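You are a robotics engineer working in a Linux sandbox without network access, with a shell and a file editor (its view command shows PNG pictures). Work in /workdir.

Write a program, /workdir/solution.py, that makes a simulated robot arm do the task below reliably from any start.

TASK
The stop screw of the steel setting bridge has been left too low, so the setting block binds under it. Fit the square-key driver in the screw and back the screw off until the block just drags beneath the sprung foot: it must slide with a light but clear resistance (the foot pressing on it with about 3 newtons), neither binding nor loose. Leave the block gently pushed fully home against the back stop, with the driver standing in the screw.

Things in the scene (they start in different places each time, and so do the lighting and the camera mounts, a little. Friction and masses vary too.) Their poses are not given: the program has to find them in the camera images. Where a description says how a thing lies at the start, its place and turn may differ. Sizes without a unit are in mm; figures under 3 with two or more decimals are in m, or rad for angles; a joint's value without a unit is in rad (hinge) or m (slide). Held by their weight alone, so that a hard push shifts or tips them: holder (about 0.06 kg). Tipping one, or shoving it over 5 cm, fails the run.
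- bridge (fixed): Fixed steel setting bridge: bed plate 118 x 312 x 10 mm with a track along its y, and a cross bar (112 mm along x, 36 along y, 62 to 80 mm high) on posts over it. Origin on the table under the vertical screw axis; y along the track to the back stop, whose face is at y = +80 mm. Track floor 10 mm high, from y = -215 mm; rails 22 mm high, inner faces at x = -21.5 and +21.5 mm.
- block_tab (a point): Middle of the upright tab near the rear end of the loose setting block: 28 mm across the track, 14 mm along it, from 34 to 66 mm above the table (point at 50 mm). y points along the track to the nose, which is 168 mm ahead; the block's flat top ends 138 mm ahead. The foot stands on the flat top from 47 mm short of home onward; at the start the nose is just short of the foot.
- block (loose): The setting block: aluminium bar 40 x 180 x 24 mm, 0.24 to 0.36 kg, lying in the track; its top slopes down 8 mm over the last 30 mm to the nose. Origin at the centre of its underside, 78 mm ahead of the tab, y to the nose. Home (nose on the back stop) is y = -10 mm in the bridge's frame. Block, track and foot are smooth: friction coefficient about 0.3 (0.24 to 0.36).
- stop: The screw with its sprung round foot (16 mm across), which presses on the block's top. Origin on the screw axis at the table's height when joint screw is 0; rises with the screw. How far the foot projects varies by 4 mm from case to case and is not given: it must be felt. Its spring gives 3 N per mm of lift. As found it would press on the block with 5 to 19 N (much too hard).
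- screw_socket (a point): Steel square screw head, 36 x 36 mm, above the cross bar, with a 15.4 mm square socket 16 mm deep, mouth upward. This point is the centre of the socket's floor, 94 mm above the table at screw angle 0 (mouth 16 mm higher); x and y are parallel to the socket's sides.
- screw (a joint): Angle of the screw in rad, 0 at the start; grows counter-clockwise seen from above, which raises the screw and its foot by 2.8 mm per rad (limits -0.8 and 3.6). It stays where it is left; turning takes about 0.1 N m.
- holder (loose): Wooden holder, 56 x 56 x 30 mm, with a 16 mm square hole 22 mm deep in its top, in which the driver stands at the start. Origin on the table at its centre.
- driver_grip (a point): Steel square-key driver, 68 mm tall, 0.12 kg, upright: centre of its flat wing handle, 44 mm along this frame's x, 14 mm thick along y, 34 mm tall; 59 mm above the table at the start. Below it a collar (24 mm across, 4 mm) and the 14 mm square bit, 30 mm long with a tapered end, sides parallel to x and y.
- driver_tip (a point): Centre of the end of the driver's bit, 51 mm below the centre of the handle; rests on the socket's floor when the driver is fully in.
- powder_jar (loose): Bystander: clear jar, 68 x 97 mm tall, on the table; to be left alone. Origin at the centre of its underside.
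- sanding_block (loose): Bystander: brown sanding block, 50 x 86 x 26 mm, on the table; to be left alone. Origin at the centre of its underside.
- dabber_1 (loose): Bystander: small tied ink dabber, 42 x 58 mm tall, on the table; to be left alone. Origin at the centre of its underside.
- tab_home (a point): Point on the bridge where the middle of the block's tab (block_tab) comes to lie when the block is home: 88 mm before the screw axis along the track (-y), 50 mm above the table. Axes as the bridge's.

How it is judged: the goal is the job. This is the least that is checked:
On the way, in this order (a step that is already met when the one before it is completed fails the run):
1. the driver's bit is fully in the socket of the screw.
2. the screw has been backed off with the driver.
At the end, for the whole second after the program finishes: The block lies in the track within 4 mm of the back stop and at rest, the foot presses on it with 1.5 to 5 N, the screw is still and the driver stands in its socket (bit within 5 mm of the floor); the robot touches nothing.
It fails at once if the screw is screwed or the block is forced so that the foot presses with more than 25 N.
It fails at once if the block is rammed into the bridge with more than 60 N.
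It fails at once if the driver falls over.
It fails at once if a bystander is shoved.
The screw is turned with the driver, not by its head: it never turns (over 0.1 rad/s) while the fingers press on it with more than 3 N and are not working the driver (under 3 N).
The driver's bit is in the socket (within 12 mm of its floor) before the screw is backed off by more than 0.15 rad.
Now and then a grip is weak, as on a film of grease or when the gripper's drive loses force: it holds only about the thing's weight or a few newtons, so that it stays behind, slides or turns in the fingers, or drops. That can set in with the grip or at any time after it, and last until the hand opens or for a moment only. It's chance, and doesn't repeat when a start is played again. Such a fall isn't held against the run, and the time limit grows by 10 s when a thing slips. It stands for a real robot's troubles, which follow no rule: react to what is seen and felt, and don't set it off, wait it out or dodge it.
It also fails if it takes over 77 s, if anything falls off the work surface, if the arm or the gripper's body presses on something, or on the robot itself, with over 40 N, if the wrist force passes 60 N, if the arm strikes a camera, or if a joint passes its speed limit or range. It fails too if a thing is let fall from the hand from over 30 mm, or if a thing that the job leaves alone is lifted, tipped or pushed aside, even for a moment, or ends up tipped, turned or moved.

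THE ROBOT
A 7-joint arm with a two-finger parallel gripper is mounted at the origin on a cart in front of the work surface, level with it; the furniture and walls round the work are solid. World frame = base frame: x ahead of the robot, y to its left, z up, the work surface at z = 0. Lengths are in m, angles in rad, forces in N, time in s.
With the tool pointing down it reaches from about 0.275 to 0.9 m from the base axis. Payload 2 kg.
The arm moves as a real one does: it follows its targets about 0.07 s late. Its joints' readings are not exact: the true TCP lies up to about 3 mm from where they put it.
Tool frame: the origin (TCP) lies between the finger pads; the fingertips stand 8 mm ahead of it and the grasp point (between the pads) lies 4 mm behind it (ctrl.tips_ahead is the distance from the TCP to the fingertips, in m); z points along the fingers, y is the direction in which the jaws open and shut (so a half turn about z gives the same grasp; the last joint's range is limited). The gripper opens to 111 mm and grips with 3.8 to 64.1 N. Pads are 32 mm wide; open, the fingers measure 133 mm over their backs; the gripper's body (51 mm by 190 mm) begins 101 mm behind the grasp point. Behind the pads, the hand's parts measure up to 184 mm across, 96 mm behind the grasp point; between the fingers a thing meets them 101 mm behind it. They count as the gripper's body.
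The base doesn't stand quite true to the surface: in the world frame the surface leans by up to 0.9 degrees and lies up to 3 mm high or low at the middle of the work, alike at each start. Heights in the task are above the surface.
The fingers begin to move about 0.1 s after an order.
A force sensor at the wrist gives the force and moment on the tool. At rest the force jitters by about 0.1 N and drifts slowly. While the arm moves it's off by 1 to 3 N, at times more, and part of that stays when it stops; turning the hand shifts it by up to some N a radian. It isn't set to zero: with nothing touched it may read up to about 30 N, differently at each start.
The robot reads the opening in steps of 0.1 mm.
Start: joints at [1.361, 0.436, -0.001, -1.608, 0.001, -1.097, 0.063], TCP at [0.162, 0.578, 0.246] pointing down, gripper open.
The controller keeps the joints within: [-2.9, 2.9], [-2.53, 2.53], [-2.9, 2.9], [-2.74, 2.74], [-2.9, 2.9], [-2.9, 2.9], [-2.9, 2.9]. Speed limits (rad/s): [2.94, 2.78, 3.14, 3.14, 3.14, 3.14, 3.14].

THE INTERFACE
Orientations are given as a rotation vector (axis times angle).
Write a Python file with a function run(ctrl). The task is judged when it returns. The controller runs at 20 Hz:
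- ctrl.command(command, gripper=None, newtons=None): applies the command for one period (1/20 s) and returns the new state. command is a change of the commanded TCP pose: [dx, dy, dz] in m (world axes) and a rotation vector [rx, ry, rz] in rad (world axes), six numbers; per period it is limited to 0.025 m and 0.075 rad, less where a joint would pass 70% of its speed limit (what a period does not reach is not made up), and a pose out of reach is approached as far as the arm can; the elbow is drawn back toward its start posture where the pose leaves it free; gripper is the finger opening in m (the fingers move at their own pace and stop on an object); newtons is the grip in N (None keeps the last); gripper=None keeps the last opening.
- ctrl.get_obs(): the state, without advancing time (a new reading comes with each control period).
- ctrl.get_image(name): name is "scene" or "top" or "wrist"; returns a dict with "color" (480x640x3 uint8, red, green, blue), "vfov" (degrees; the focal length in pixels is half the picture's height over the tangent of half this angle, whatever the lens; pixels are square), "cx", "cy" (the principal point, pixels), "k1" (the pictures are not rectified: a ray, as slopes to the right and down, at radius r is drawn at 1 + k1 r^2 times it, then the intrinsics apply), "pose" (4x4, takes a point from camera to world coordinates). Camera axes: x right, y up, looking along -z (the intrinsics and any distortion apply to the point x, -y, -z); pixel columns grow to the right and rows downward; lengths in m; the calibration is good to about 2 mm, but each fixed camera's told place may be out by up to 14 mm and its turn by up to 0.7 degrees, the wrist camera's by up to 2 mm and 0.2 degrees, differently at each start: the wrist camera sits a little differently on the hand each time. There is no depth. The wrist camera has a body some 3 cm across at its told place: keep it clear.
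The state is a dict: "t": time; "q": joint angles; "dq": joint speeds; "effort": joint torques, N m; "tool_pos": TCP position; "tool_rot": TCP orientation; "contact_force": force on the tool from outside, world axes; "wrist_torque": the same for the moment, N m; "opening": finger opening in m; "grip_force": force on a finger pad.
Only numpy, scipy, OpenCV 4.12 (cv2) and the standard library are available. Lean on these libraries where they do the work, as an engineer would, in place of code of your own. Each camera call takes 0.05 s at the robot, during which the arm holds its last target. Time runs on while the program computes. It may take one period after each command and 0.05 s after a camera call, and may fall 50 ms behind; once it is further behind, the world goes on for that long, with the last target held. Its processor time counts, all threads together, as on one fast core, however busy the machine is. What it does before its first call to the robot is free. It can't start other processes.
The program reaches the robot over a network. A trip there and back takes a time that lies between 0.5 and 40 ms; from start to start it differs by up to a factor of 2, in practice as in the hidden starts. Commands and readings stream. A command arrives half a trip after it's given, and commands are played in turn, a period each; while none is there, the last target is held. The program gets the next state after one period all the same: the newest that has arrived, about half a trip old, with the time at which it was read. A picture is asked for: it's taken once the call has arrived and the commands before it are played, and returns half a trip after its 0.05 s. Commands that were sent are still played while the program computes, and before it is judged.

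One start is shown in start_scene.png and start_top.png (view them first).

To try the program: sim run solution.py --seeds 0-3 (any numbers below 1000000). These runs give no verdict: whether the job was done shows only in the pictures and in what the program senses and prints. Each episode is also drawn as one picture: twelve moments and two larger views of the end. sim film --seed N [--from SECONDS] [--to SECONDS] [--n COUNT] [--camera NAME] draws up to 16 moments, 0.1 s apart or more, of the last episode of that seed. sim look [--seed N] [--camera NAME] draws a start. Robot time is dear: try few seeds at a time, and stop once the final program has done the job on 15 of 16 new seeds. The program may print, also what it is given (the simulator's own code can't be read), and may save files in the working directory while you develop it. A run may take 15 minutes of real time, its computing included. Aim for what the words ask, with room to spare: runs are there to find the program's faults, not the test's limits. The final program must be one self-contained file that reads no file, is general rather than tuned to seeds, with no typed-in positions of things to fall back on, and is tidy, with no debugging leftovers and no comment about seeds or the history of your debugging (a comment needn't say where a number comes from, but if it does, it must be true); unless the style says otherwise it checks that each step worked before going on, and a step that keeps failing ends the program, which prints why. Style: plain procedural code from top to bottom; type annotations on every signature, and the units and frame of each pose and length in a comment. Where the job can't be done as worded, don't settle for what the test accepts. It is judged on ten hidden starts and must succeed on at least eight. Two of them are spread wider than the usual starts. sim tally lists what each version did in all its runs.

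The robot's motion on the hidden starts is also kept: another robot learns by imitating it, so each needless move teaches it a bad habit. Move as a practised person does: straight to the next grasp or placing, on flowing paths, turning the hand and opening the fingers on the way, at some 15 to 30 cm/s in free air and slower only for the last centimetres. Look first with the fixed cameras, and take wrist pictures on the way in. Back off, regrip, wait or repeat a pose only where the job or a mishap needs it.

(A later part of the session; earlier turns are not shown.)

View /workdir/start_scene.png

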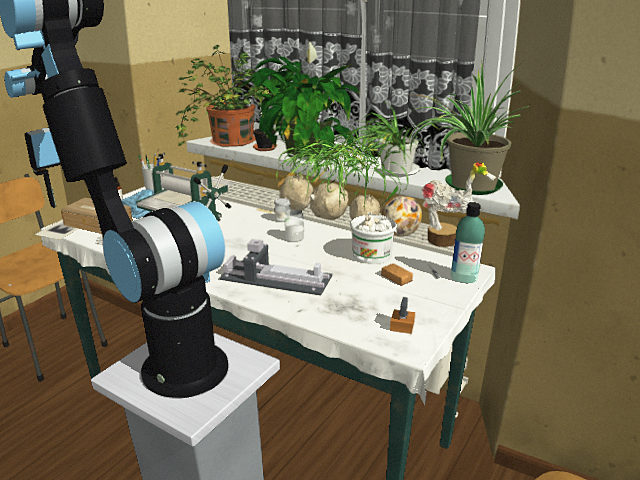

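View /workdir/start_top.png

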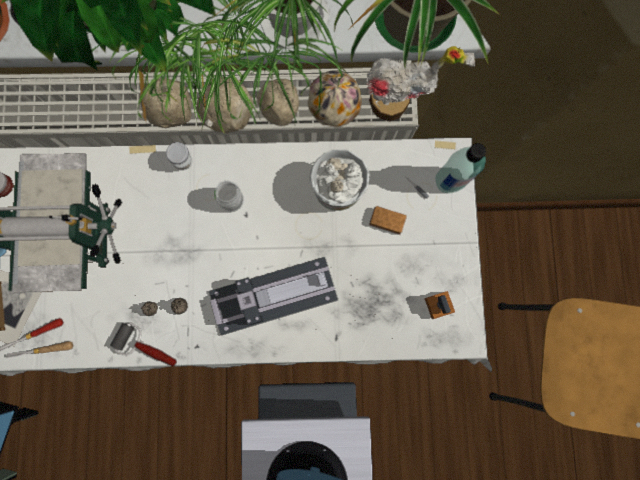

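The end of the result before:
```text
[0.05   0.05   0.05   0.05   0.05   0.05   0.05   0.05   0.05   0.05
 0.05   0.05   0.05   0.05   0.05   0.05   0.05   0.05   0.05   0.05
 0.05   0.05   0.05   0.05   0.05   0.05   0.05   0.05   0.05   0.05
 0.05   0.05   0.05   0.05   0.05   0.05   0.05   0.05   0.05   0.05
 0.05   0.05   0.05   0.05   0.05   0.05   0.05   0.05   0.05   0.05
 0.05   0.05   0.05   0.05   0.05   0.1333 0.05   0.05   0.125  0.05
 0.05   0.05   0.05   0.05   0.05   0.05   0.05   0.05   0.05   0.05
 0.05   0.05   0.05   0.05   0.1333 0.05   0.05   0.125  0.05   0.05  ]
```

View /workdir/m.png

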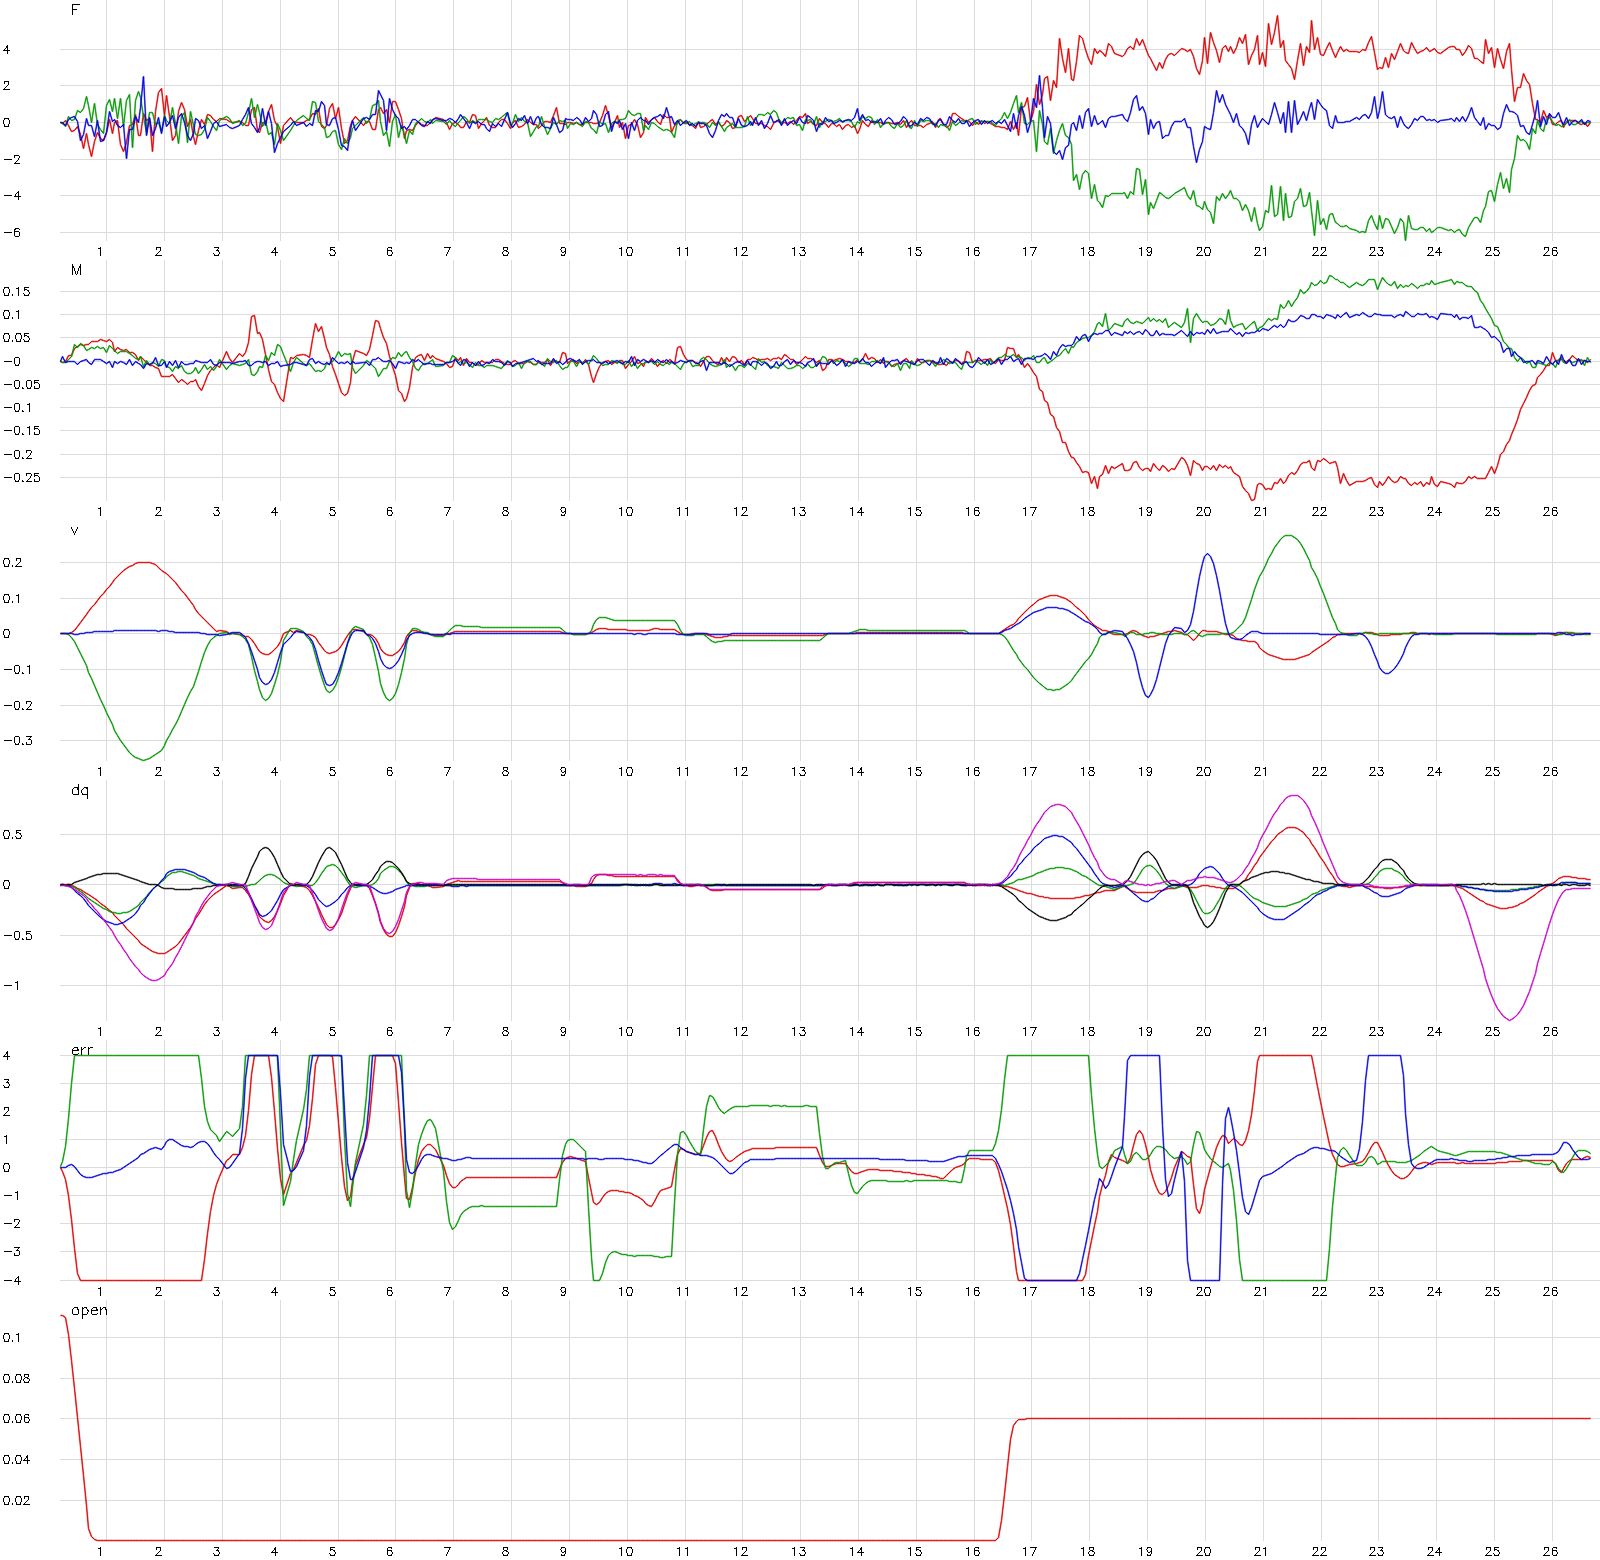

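```bash
cd /workdir; python3 -c "
import pickle,cv2,numpy as np
log,pics,top,scene=pickle.load(open('data/ex1.pkl','rb'))
def z(i,x,y,w,s,g=1): 
    a=pics[i]['color'][y:y+w,x:x+w]; a=(255*(a/255.)**g).astype('u1'); return cv2.resize(a,(s,s),interpolation=cv2.INTER_CUBIC)
cv2.imwrite('m.png',np.vstack([np.hstack([z(3,180,0,230,800,.7),z(7,230,190,160,800,.5)]),np.hstack([z(10,170,170,250,800,.5),z(5,190,170,450//2+40,800,.7)])])[...,::-1])
"
```

View /workdir/m.png

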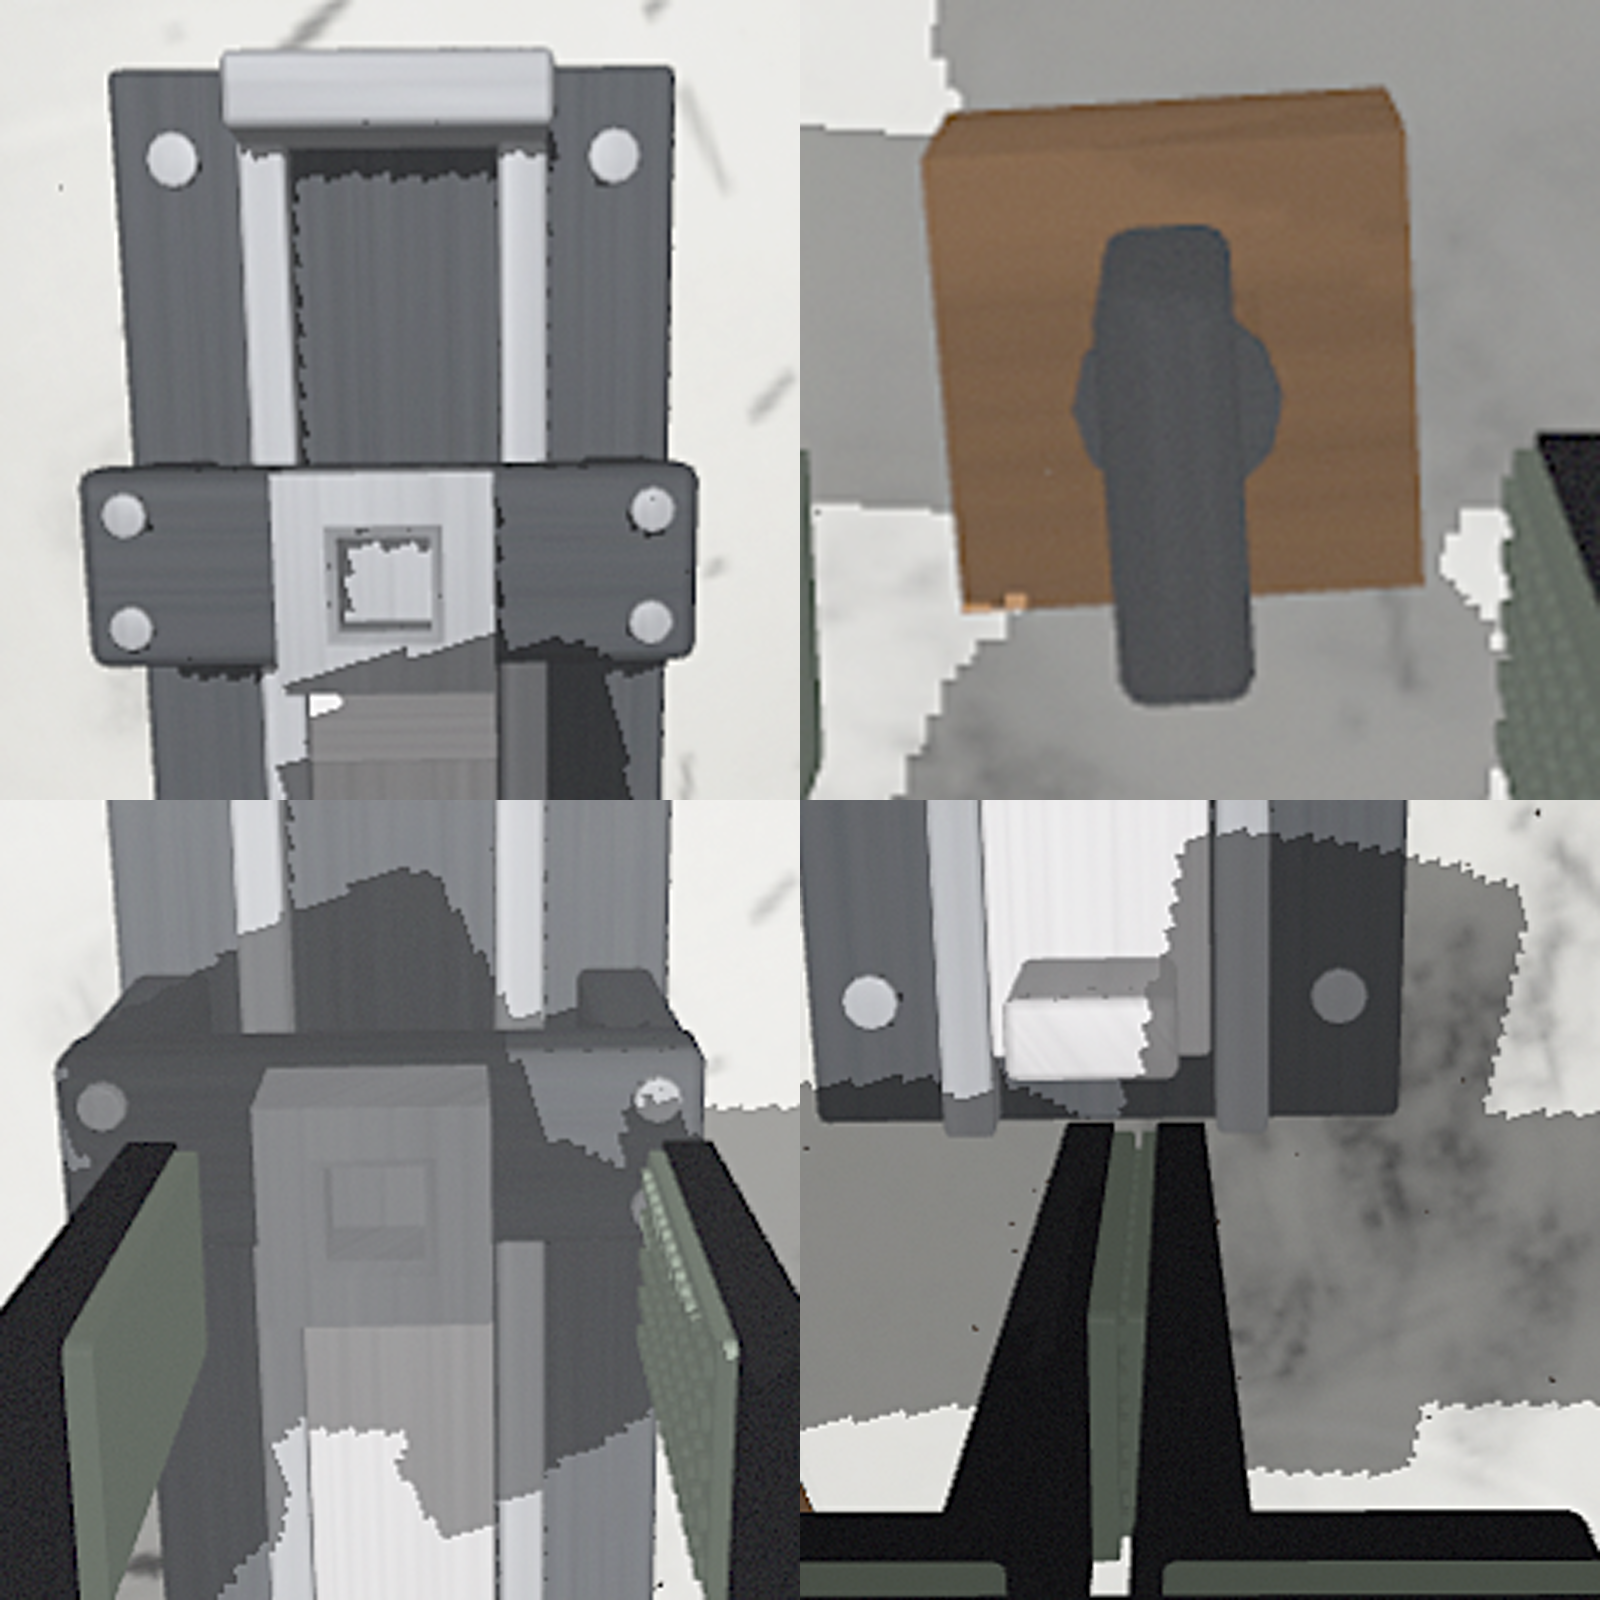

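```bash
cd /workdir; cat > vis.py <<'E'
import cv2
import numpy as np
from scipy.optimize import least_squares
from scipy.spatial.transform import Rotation

def project(shot, points):
    local = (points - shot["pose"][:3, 3]) @ shot["pose"][:3, :3]
    slopes = local[..., :2] * [1, -1] / -local[..., 2:]
    focal = shot["color"].shape[0] / 2 / np.tan(np.radians(shot["vfov"]) / 2)
    scale = focal * (1 + shot["k1"] * np.sum(slopes**2, axis=-1, keepdims=True))
    return slopes * scale + [shot["cx"], shot["cy"]]
def sample(image,px):
    px=px.astype(np.float32)
    return cv2.remap(image,px[...,0],px[...,1],cv2.INTER_LINEAR,borderMode=cv2.BORDER_REPLICATE)
def place(pose,pts):
    return pts@Rotation.from_euler('zyx',pose[:2:-1]).as_matrix().T+pose[:3]
def line(a,b,step=.006):
    a,b=np.array(a,float),np.array(b,float);n=max(2,int(np.linalg.norm(b-a)/step))
    p=a+(b-a)*((np.arange(n)+.5)/n)[:,None]
    return np.stack([p,p+(b-a)/np.linalg.norm(b-a)*1e-4],1)
def disc(c,r,n=10):
    t=np.arange(n)*2*np.pi/n;t=np.stack([t,t+.02],1)
    return np.stack([np.cos(t)*r,np.sin(t)*r,t*0],-1)+c
def hits(shot,img,edges,reach):
    px=project(shot,edges);t=px[:,1]-px[:,0];t/=np.linalg.norm(t,axis=1,keepdims=True);n=t[:,::-1]*[1,-1]
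    s=np.arange(-reach-1,reach+1.1,.5)
    prof=sample(img,px[:,0,None]+s[:,None]*n[:,None]);g=prof[:,4:]-prof[:,:-4];s=s[2:-2]
    k=np.clip(g.argmax(1),1,len(s)-2);i=np.arange(len(k))
    a,b,c=g[i,k-1],g[i,k],g[i,k+1]
    off=s[k]+.25*np.clip((c-a)/np.maximum(2*b-a-c,1e-6),-1,1)
    ok=(b>.15)&(px[:,0,0]>3)&(px[:,0,0]<636)&(px[:,0,1]>3)&(px[:,0,1]<400)
    return px[:,0]+off[:,None]*n,n,ok
E
cat > cal.py <<'E'
from vis import *
import pickle
log,pics,top,scene=pickle.load(open('data/ex1.pkl','rb'))
P=[pics[i] for i in (1,3,4,5,8,9,10)]
names='bx by1 by0 bz br cx cy cz cr rail head'.split()
m0=np.array([46,74,-192,11,5,47,10,81,4,29.5,18])/1000
def model(m,cam):
    bx,by1,by0,bz,br,cx,cy,cz,cr,rail,head=m;E=[]
    for s in(-1,1):
        E+=[disc([s*bx,by1,bz],br),disc([s*bx,by0,bz],br),disc([s*cx,cy,cz],cr),disc([s*cx,-cy,cz],cr)]
        z=.009 if s*cam[0]<.059 else 0.001
        for y0,y1 in((-.21,-.03),(.03,.092)):
            E.append(line([s*.059,y1,z],[s*.059,y0,z]) if s>0 else line([s*.059,y0,z],[s*.059,y1,z]))
        if s*cam[0]<.028:
          for y0,y1 in((-.21,-.06),(.03,.072)):
            E.append(line([s*rail,y0,.0215],[s*rail,y1,.0215])[:,::s])
        if s*cam[0]<.018:E.append(line([s*head,-.005,.11],[s*head,.016,.11],.002)[:,::s])
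        z=.009 if cam[1]<.097 else .001
        E.append(line([s*.055,.097,z],[s*.035,.097,z],.003)[:,::-s])
        E.append(line([s*.055,-.215,.009],[s*.035,-.215,.009],.003)[:,::s])
    return np.concatenate(E)
x=np.r_[.456,.028,0,0,0,np.radians(-16.5),m0,np.zeros(3*len(P))]
cams=[Rotation.from_euler('z',-x[5]).apply(p['pose'][:3,3]-x[:3]) for p in P]
I=[np.log(cv2.cvtColor(p['color'],cv2.COLOR_RGB2GRAY).astype('f4')+10) for p in P]
def W(x,j): return place(x[:6],model(x[6:17],cams[j]))+x[17+3*j:20+3*j]
for reach in(12,8,5,3,2,2):
    H=[hits(p,I[j],W(x,j),reach) for j,p in enumerate(P)]
    f=lambda x:np.concatenate([((project(p,W(x,j)[:,0])-H[j][0])*H[j][1]).sum(1)[H[j][2]] for j,p in enumerate(P)]+[x[17:]*1000,(x[6:17]-m0)*50])
    r=least_squares(f,x,loss='cauchy',f_scale=reach/6,x_scale=.001);x=r.x
    print(np.median(abs(r.fun)))
np.set_printoptions(precision=2,suppress=True)
print(x[:3]*1000,np.degrees(x[3:6]),dict(zip(names,np.round(x[6:17]*1000,1))),x[17:].reshape(-1,3)*1000)
out=[]
for j in (1,2,4,6):
    im=cv2.resize(P[j]['color'],None,fx=2,fy=2,interpolation=cv2.INTER_CUBIC)
    for u in project(P[j],W(x,j)[:,0]): cv2.circle(im,tuple(np.int32(u*2+1)),1,(255,0,0),-1)
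    out.append(im[:800,300:1200])
cv2.imwrite('m.png',np.vstack([np.hstack(out[:2]),np.hstack(out[2:])])[...,::-1])
E
python3 cal.py
```

View /workdir/m.png

```text
0.770355304094295
0.30982273756886575
0.2386464601182433
0.21493178467760032
0.20826758075363094
0.20307469223970184
[446.86  28.01   1.41] [  0.56   0.73 -15.78] {'bx': np.float64(46.0), 'by1': np.float64(78.8), 'by0': np.float64(-189.0), 'bz': np.float64(13.0), 'br': np.float64(5.2), 'cx': np.float64(47.1), 'cy': np.float64(10.1), 'cz': np.float64(84.7), 'cr': np.float64(3.8), 'rail': np.float64(31.4), 'head': np.float64(18.2)} [[ 0.27  0.08 -0.11]
 [ 0.1   0.02  0.38]
 [-0.11 -0.13  0.52]
 [-0.93 -1.03  0.05]
 [-1.19  0.97 -0.01]
 [-1.11  0.5  -0.18]
 [ 0.7  -0.62 -0.14]]
```

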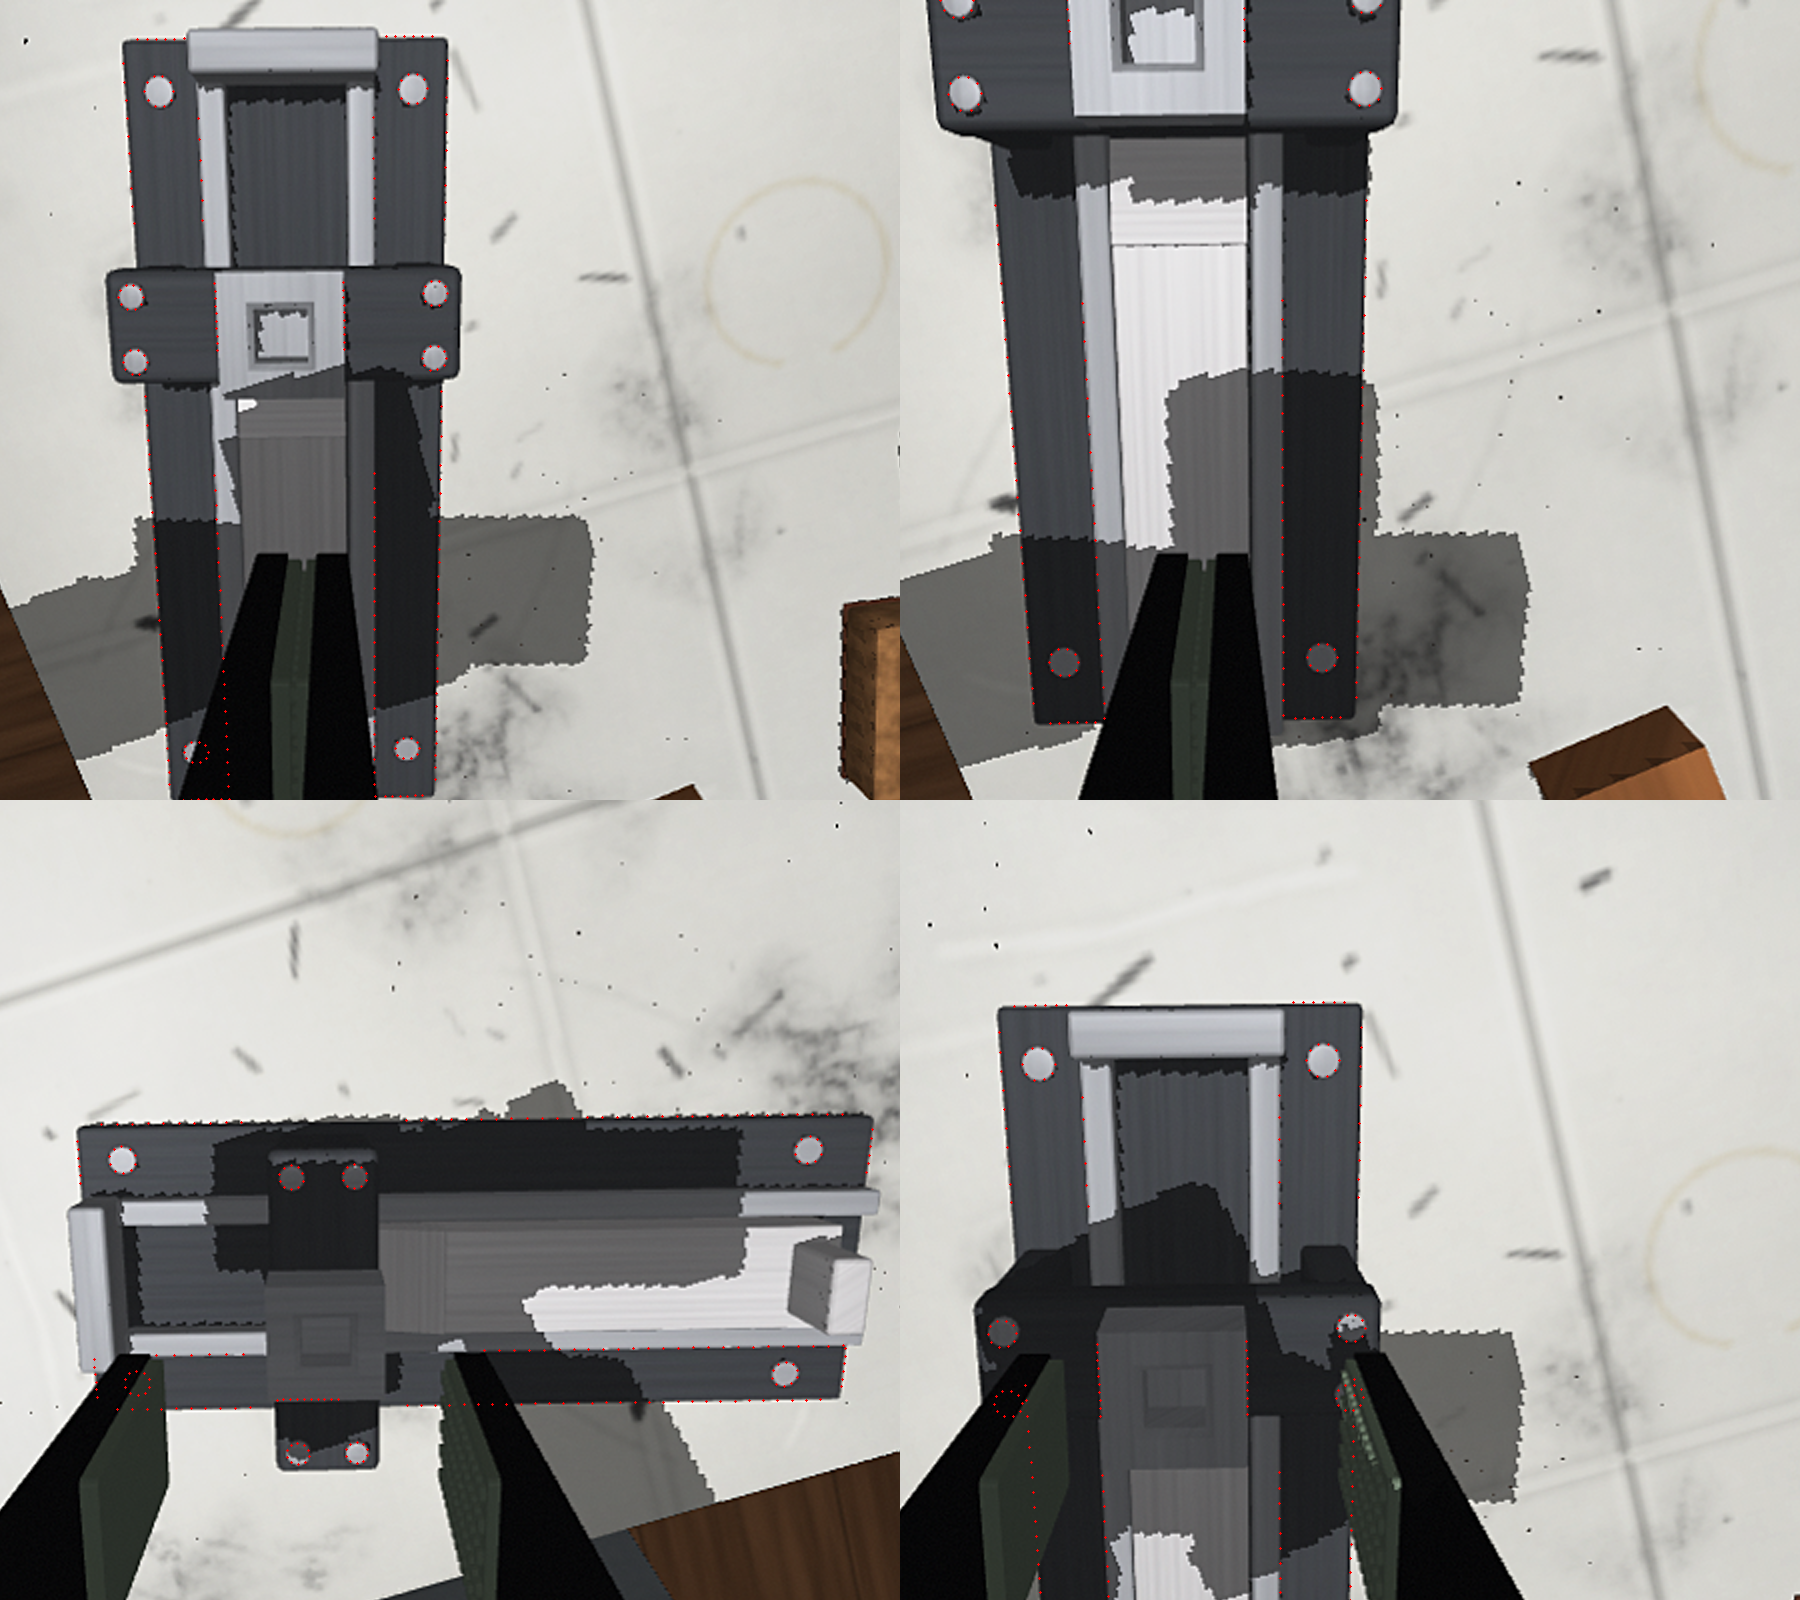

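```bash
cd /workdir; cat > p_vision.py <<'E'
# ---------------------------------------------------------------- geometry


def turn_of(pose: Array) -> Array:
    """Rotation matrix of a pose."""
    return Rotation.from_euler("zyx", pose[:2:-1]).as_matrix()


def place(pose: Array, points: ArrayLike) -> Array:
    """Points (m) of a thing's own frame, in the frame its pose is given in."""
    return np.asarray(points) @ turn_of(pose).T + pose[:3]


def unplace(pose: Array, points: ArrayLike) -> Array:
    """The inverse of place."""
    return (np.asarray(points) - pose[:3]) @ turn_of(pose)


def nearest_angle(angle: float, period: float, near: float) -> float:
    """The angle (rad), shifted by whole periods to lie closest to near."""
    return angle + period * round((near - angle) / period)


def project(shot: Shot, points: Array) -> Array:
    """Pixels (column, row) at which points (m, world) are drawn."""
    local = (points - shot["pose"][:3, 3]) @ shot["pose"][:3, :3]
    slopes = local[..., :2] * [1, -1] / -local[..., 2:]
    focal = shot["color"].shape[0] / 2 / np.tan(np.radians(shot["vfov"]) / 2)
    scale = focal * (1 + shot["k1"] * np.sum(slopes**2, axis=-1, keepdims=True))
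    return slopes * scale + [shot["cx"], shot["cy"]]


def sample(image: Array, pixels: Array) -> Array:
    """Image values at a 2-D array of (column, row) pixels."""
    return cv2.remap(image, pixels.astype(np.float32), None, cv2.INTER_LINEAR,
                     borderMode=cv2.BORDER_REPLICATE)


def log_red(shot: Shot) -> Array:
    """Log of the red channel: steps in it are the same in light and in shadow."""
    return cv2.log(shot["color"][..., 0].astype(np.float32) + 10)


# ---------------------------------------------------------------- edge models
# An edge model is an (n, 2, 3) array in m, in the thing's frame: each row is a
# point on an edge and a second one just along it, with the bright side to the left.


def line_edge(start: ArrayLike, end: ArrayLike, spacing: float) -> Array:
    """Edge model of a straight edge (m, thing's frame)."""
    span = np.subtract(end, start)
    count = max(1, round(np.linalg.norm(span) / spacing))
    shares = (np.arange(count)[:, None] + [0.5, 0.51]) / count
    return start + shares[..., None] * span


def disc_edge(centre: ArrayLike, radius: float) -> Array:
    """Edge model of a level bright disc (m, thing's frame)."""
    angles = np.linspace(0, 2 * np.pi, 10, endpoint=False)[:, None] + [0, 0.02]
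    return centre + radius * np.stack([np.cos(angles), np.sin(angles), 0 * angles], axis=-1)


def outline_edge(eye: Array, low: ArrayLike, high: ArrayLike, rounding: float,
                 spacing: float) -> Array:
    """Edge model of a dark rounded box's outline seen from eye above it (m, thing's frame)."""
    limits = np.transpose([np.add(low, rounding), np.subtract(high, rounding)])
    corners = np.array(np.meshgrid(*limits)).reshape(3, -1).T
    rays = corners - eye
    hull = cv2.convexHull((rays[:, :2] / -rays[:, 2:]).astype(np.float32),
                          clockwise=True, returnPoints=False).ravel()
    edges = []
    for start, end in zip(corners[hull], corners[np.roll(hull, -1)]):
        outward = np.cross(end - start, start - eye)
        edges.append(line_edge(start, end, spacing) + rounding * outward / np.linalg.norm(outward))
    return np.concatenate(edges)


def bridge_edges(eye: Array) -> Array:
    """Plate outline, rails and bolt heads seen from eye (m, bridge frame)."""
    edges = [outline_edge(eye, (-0.059, -0.215, 0), (0.059, 0.097, 0.010), 0.001, 0.008)]
    for side in (-1, 1):
        edges += [disc_edge((side * x, y, z), radius) for x, y, z, radius in BOLTS]
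        if side * eye[0] < 0.03:
            rail = line_edge((side * 0.0315, -0.21, 0.0215), (side * 0.0315, -0.05, 0.0215), 0.008)
            edges.append(rail[:, ::side])
    return np.concatenate(edges)


def handle_edges(eye: Array) -> Array:
    """Outline of the driver's handle seen from eye (m, frame at the handle's centre)."""
    return outline_edge(eye, -HANDLE_HALF, HANDLE_HALF, 0.003, 0.002)


def edge_pixels(shot: Shot, edges: Array) -> tuple[Array, Array, Array]:
    """Pixels of edges (m, world), their unit normals to the bright side, and which are in view."""
    pixels = project(shot, edges)
    along = pixels[:, 1] - pixels[:, 0]
    normals = along[:, ::-1] * [1, -1] / np.linalg.norm(along, axis=1, keepdims=True)
    in_view = np.all((pixels[:, 0] > 3) & (pixels[:, 0] < (636, LAST_ROW)), axis=1)
    return pixels[:, 0], normals, in_view


def edge_scores(shot: Shot, image: Array, edges: Array, shifts: Array, width: float) -> Array:
    """How well edges (m, world) match the image under each of some pixel shifts, -1 to 1."""
    pixels, normals, _ = edge_pixels(shot, edges)
    moved = pixels + shifts[:, None]
    steps = sample(image, moved + width * normals) - sample(image, moved - width * normals)
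    return np.clip(steps / 0.4, -1, 1).mean(axis=1)


def search_edges(shot: Shot, image: Array, edges: Array, pose: Array,
                 reach: float) -> tuple[Array, float]:
    """Best level shift of a pose (world) within reach (m), and its score."""
    steps = np.arange(-reach, reach + 1e-6, 0.0025)
    moves = np.array(np.meshgrid(steps, steps, [0.0])).reshape(3, -1).T
    shifts = project(shot, pose[:3] + moves) - project(shot, pose[:3])
    scores = edge_scores(shot, image, place(pose, edges), shifts, 2.5)
    return pose + np.r_[moves[scores.argmax()], 0, 0, 0], float(scores.max())


def fit_edges(shot: Shot, image: Array, edges: Array, guess: Array,
              spread: ArrayLike) -> tuple[Array, float]:
    """Pose (world) that lays the edges on the image, and the share of edges that agree.

    spread (m and rad) says how far each of the guess's six numbers may be off.
    """
    pose = guess
    for reach in (7, 4, 2):  # pixels
        pixels, normals, in_view = edge_pixels(shot, place(pose, edges))
        offsets = np.arange(-reach - 1, reach + 1.1, 0.25)
        profiles = sample(image, pixels[:, None] + offsets[:, None] * normals[:, None])
        steps = profiles[:, 8:] - profiles[:, :-8]
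        found = in_view & (steps.max(axis=1) > 0.15)
        if found.sum() < 10:
            return guess, 0.0
        points, normals = edges[found, 0], normals[found]
        hits = pixels[found] + offsets[4 + steps[found].argmax(axis=1), None] * normals
        nudges = np.eye(6) * 1e-5
        for _ in range(3):  # Gauss-Newton steps with Cauchy weights
            misses = np.array([np.sum((project(shot, place(trial, points)) - hits) * normals, axis=1)
                               for trial in (pose, *(pose + nudges))])
            weights = 1 / np.sqrt(1 + (misses[0] / (reach / 4))**2)
            rows = np.vstack([(misses[1:] - misses[0]).T / 1e-5 * weights[:, None],
                              np.diag(1 / np.asarray(spread))])
            wanted = np.r_[-misses[0] * weights, (guess - pose) / spread]
            pose = pose + np.linalg.lstsq(rows, wanted, rcond=None)[0]
    return pose, float(np.sum(np.abs(misses[0]) < 1.0) / in_view.sum())


# ---------------------------------------------------------------- finding things


def plan_view(shot: Shot, height: float) -> tuple[Array, Array]:
    """The picture laid out on the level plane at height (m), and each cell's place (m, world)."""
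    xs, ys = (np.arange(low, high, CELL) for low, high in SEARCH_AREA)
    cells = np.stack(np.meshgrid(xs, ys, [height]), axis=-1)[:, :, 0]
    return sample(shot["color"], project(shot, cells)).astype(np.float32), cells


def match_pattern(view: Array, cells: Array, boxes: list[tuple[float, ...]],
                  yaws: Array) -> Array:
    """Pose (world) at which a pattern of boxes (x0, x1, y0, y1 in m, value) fits a plan view."""
    half = int(1.2 * np.abs(np.array(boxes)[:, :4]).max() / CELL)
    x, y = np.meshgrid(*[np.arange(-half, half + 1) * CELL] * 2)
    pattern = np.full(x.shape, np.nan, np.float32)
    for x0, x1, y0, y1, value in boxes:
        pattern[(x >= x0) & (x <= x1) & (y >= y0) & (y <= y1)] = value
    pattern = np.nan_to_num(pattern - np.nanmean(pattern))
    best, pose = -np.inf, np.zeros(6)
    for yaw in yaws:
        turn = cv2.getRotationMatrix2D((half, half), -np.degrees(yaw), 1)
        scores = cv2.filter2D(view, -1, cv2.warpAffine(pattern, turn, x.shape))
        _, score, _, (column, row) = cv2.minMaxLoc(scores)
        if score > best:
            best, pose = score, np.r_[cells[row, column], 0, 0, yaw]
    return pose


def spot_bridge(top: Shot) -> Array:
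    """Rough pose (world) of the bridge from the top camera."""
    view, cells = plan_view(top, 0.01)
    grey = view.mean(axis=2)
    light = np.clip(grey / np.percentile(grey, 70), 0.4, 0.9).astype(np.float32)
    plate = match_pattern(light, cells, BRIDGE_PATTERN, np.radians(np.arange(-180, 180, 5)))
    pose = np.r_[place(plate, (0, 0.059, -0.01)), plate[3:]]
    edges = bridge_edges(unplace(pose, top["pose"][:3, 3]))
    return fit_edges(top, log_red(top), edges, pose, (0.01, 0.01, 1e-4, 1e-4, 1e-4, 0.1))[0]


def spot_driver(top: Shot) -> Array:
    """Rough pose (world) of the handle of the driver in its holder, from the top camera."""
    view, cells = plan_view(top, 0.03)
    warmth = (view[..., 0] - view[..., 2]) / (view[..., 0] + view[..., 2] + 20)
    holder = match_pattern(np.clip(warmth, 0.1, 0.35), cells, HOLDER_PATTERN,
                           np.radians(np.arange(0, 90, 10)))
    return search_handle(top, holder + [0, 0, 0.029, 0, 0, 0], np.radians(np.arange(0, 180, 10)), 0.005)


def search_handle(shot: Shot, guess: Array, turns: Array, reach: float) -> Array:
    """Best pose (world) of the upright handle within reach (m) and turns (rad) of a guess."""
    image, tries = log_red(shot), []
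    for turn in turns:
        pose = guess + [0, 0, 0, 0, 0, turn]
        edges = handle_edges(unplace(pose, shot["pose"][:3, 3]))
        tries.append(search_edges(shot, image, edges, pose, reach))
    return max(tries, key=lambda found: found[1])[0]


def locate_bridge(shot: Shot, guess: Array, reach: float, spread: ArrayLike) -> tuple[Array, float]:
    """Pose (world) of the bridge in a wrist picture, within reach (m) of a guess, and its quality."""
    image = log_red(shot)
    edges = bridge_edges(unplace(guess, shot["pose"][:3, 3]))
    pose = search_edges(shot, image, edges[::2], guess, reach)[0]
    return fit_edges(shot, image, edges, pose, spread)


def locate_driver(shot: Shot, guess: Array) -> tuple[Array, float]:
    """Pose (world) of the standing driver's handle in a wrist picture, and its quality."""
    pose = search_handle(shot, guess, np.radians([-16, 0, 16, 90]), 0.0175)
    edges = handle_edges(unplace(pose, shot["pose"][:3, 3]))
    return fit_edges(shot, log_red(shot), edges, pose, (0.01, 0.01, 5e-4, 1e-4, 1e-4, 0.3))


def locate_tab(shot: Shot, bridge: Array) -> tuple[float, float]:
    """Place of the block's tab along the track (m, bridge y) in a wrist picture, and its quality."""
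    edges = np.concatenate([line_edge((-0.012, -0.007, 0.065), (0.012, -0.007, 0.065), 0.002)])
    image = log_red(shot)
    places = np.arange(-0.215, -0.16, 0.0005)
    shifts = project(shot, place(bridge, [(0, y, 0.065) for y in places]))
    shifts -= project(shot, place(bridge, (0, -0.19, 0.065)))
    scores = edge_scores(shot, image, place(bridge, edges + (0, -0.19, 0)), shifts, 1.0)
    return float(places[scores.argmax()]), float(scores.max())
E
cat > p_head.py <<'E'
"""Back off the setting bridge's stop screw until the block just drags under the foot."""

from types import SimpleNamespace
from typing import Any

import cv2
import numpy as np
from numpy.typing import ArrayLike
from scipy.interpolate import BPoly
from scipy.optimize import least_squares
from scipy.spatial.transform import Rotation

Array = np.ndarray
Shot = dict[str, Any]
Arm = SimpleNamespace

PERIOD = 0.05
UP = np.array([0.0, 0.0, 1.0])
HANDLE_HALF = np.array([0.022, 0.007, 0.017])
BOLTS = ((0.046, 0.079, 0.013, 0.0052), (0.046, -0.189, 0.013, 0.0052),
         (0.047, 0.010, 0.0845, 0.0038), (0.047, -0.010, 0.0845, 0.0038))
LAST_ROW = 428
SEARCH_AREA = ((0.2, 0.9), (-0.6, 0.5))
CELL = 0.004
BRIDGE_PATTERN = [(-0.075, 0.075, -0.172, 0.172, 1), (-0.059, 0.059, -0.156, 0.156, 0),
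                  (-0.031, 0.031, -0.150, 0.030, 1)]
HOLDER_PATTERN = [(-0.042, 0.042, -0.042, 0.042, 0), (-0.029, 0.029, -0.029, 0.029, 1),
                  (-0.011, 0.011, -0.011, 0.011, -1)]


E
cat p_head.py p_vision.py > vis.py; cat > t1.py <<'E'
from vis import *
import pickle,time
np.set_printoptions(precision=4,suppress=True)
log,pics,top,scene=pickle.load(open('data/ex1.pkl','rb'))
def T(f,*a):
    t=time.process_time();r=f(*a);print(f.__name__,r,'%.0f ms'%((time.process_time()-t)*1e3));return r
cv2.setNumThreads(1)
b=T(spot_bridge,top);d=T(spot_driver,top)
for i in (0,1,2,3,4,8,9,10): B=T(locate_bridge,pics[i],b,.035,(.02,.02,.004,.008,.008,.05))[0]
for i in (5,): T(locate_tab,pics[i],B)
for i in (6,7): T(locate_driver,pics[i],d+np.r_[B[:3]-b[:3],0,0,0])
out=[]
for s in range(1,13):
    c=dict(top);c['color']=cv2.imread('pics/look_%d.png'%s)[...,::-1].copy()
    b=spot_bridge(c);d=spot_driver(c);print(s,b,d)
    im=cv2.resize(c['color'],None,fx=3,fy=3,interpolation=cv2.INTER_CUBIC)
    for p,e in((b,bridge_edges),(d,handle_edges)):
        for u in project(c,place(p,e(unplace(p,c['pose'][:3,3]))[:,0])): cv2.circle(im,tuple(np.int32(u*3+1.5)),1,(255,0,0),-1)
    u=np.int32(project(c,place(b,(0,-.06,0)))*3);v=np.int32(project(c,d[:3])*3)
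    a=im[u[1]-150:u[1]+150,u[0]-230:u[0]+230];h=im[v[1]-150:v[1]+150,v[0]-70:v[0]+70];out.append(np.hstack([a,h]))
cv2.imwrite('m.png',np.vstack([np.hstack(out[i:i+3]) for i in range(0,12,3)])[...,::-1])
E
OMP_NUM_THREADS=1 python3 t1.py
```

View /workdir/m.png

```text
spot_bridge [ 0.4529  0.0276  0.     -0.      0.     -0.3006] 875 ms
spot_driver [ 0.531 -0.264  0.059  0.     0.     0.   ] 182 ms
locate_bridge (array([ 0.4471,  0.0279,  0.0018,  0.0016,  0.0123, -0.2748]), 0.7081339712918661) 17 ms
locate_bridge (array([ 0.4471,  0.0279,  0.0017,  0.0028,  0.0117, -0.2747]), 0.6985645933014354) 15 ms
locate_bridge (array([ 0.4469,  0.0279,  0.0016,  0.0054,  0.0123, -0.2762]), 0.8230088495575221) 15 ms
locate_bridge (array([ 0.447 ,  0.0279,  0.0016,  0.0065,  0.0126, -0.2759]), 0.8097345132743363) 15 ms
locate_bridge (array([ 0.4469,  0.0277,  0.0014,  0.0059,  0.0101, -0.2772]), 0.86875) 16 ms
locate_bridge (array([ 0.4457,  0.0289,  0.0011,  0.0088,  0.0084, -0.2751]), 0.7884615384615384) 16 ms
locate_bridge (array([ 0.4458,  0.0285,  0.0012,  0.0099,  0.0091, -0.275 ]), 0.7980769230769231) 14 ms
locate_bridge (array([ 0.4475,  0.0272,  0.0016,  0.0033,  0.0133, -0.2765]), 0.6878980891719745) 16 ms
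locate_tab (-0.18349999999999997, 1.0) 2 ms
locate_driver (array([ 0.5333, -0.2633,  0.0605,  0.    ,  0.    ,  0.1565]), 0.7567567567567568) 19 ms
locate_driver (array([ 0.5332, -0.264 ,  0.0605,  0.    ,  0.    ,  0.1655]), 0.7432432432432432) 15 ms
1 [ 0.5971  0.2263  0.      0.     -0.      0.2844] [ 0.644 -0.292  0.059  0.     0.     0.   ]
2 [ 0.6239  0.1034 -0.     -0.     -0.     -0.2217] [ 0.421  -0.236   0.059   0.      0.      0.3491]
3 [ 0.5669  0.1578 -0.      0.     -0.      0.0599] [ 0.544 -0.328  0.059  0.     0.     2.618]
4 [ 0.553   0.0357  0.     -0.      0.     -0.2278] [ 0.399  -0.276   0.059   0.      0.      0.5236]
5 [ 0.6139  0.1177 -0.      0.      0.     -0.1173] [ 0.544  -0.3785  0.059   0.      0.      0.    ]
6 [ 0.5564  0.0895 -0.      0.      0.     -0.1009] [ 0.459  -0.303   0.059   0.      0.      2.7925]
7 [ 0.4987  0.1312  0.      0.     -0.     -0.1495] [ 0.5785 -0.268   0.059   0.      0.      2.4435]
8 [ 0.58    0.2465 -0.      0.      0.      0.1922] [ 0.417  -0.3665  0.059   0.      0.      2.618 ]
9 [ 0.5761  0.1213 -0.      0.      0.      0.1488] [ 0.468  -0.3865  0.059   0.      0.      0.    ]
10 [ 0.4758  0.0359 -0.      0.     -0.     -0.1891] [ 0.4855 -0.244   0.059   0.      0.      0.    ]
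11 [ 0.5991  0.0714  0.     -0.      0.     -0.2946] [ 0.444  -0.336   0.059   0.      0.      2.7925]
12 [ 0.6414  0.1453 -0.      0.      0.     -0.2263] [ 0.433  -0.3385  0.059   0.      0.      2.0944]
```

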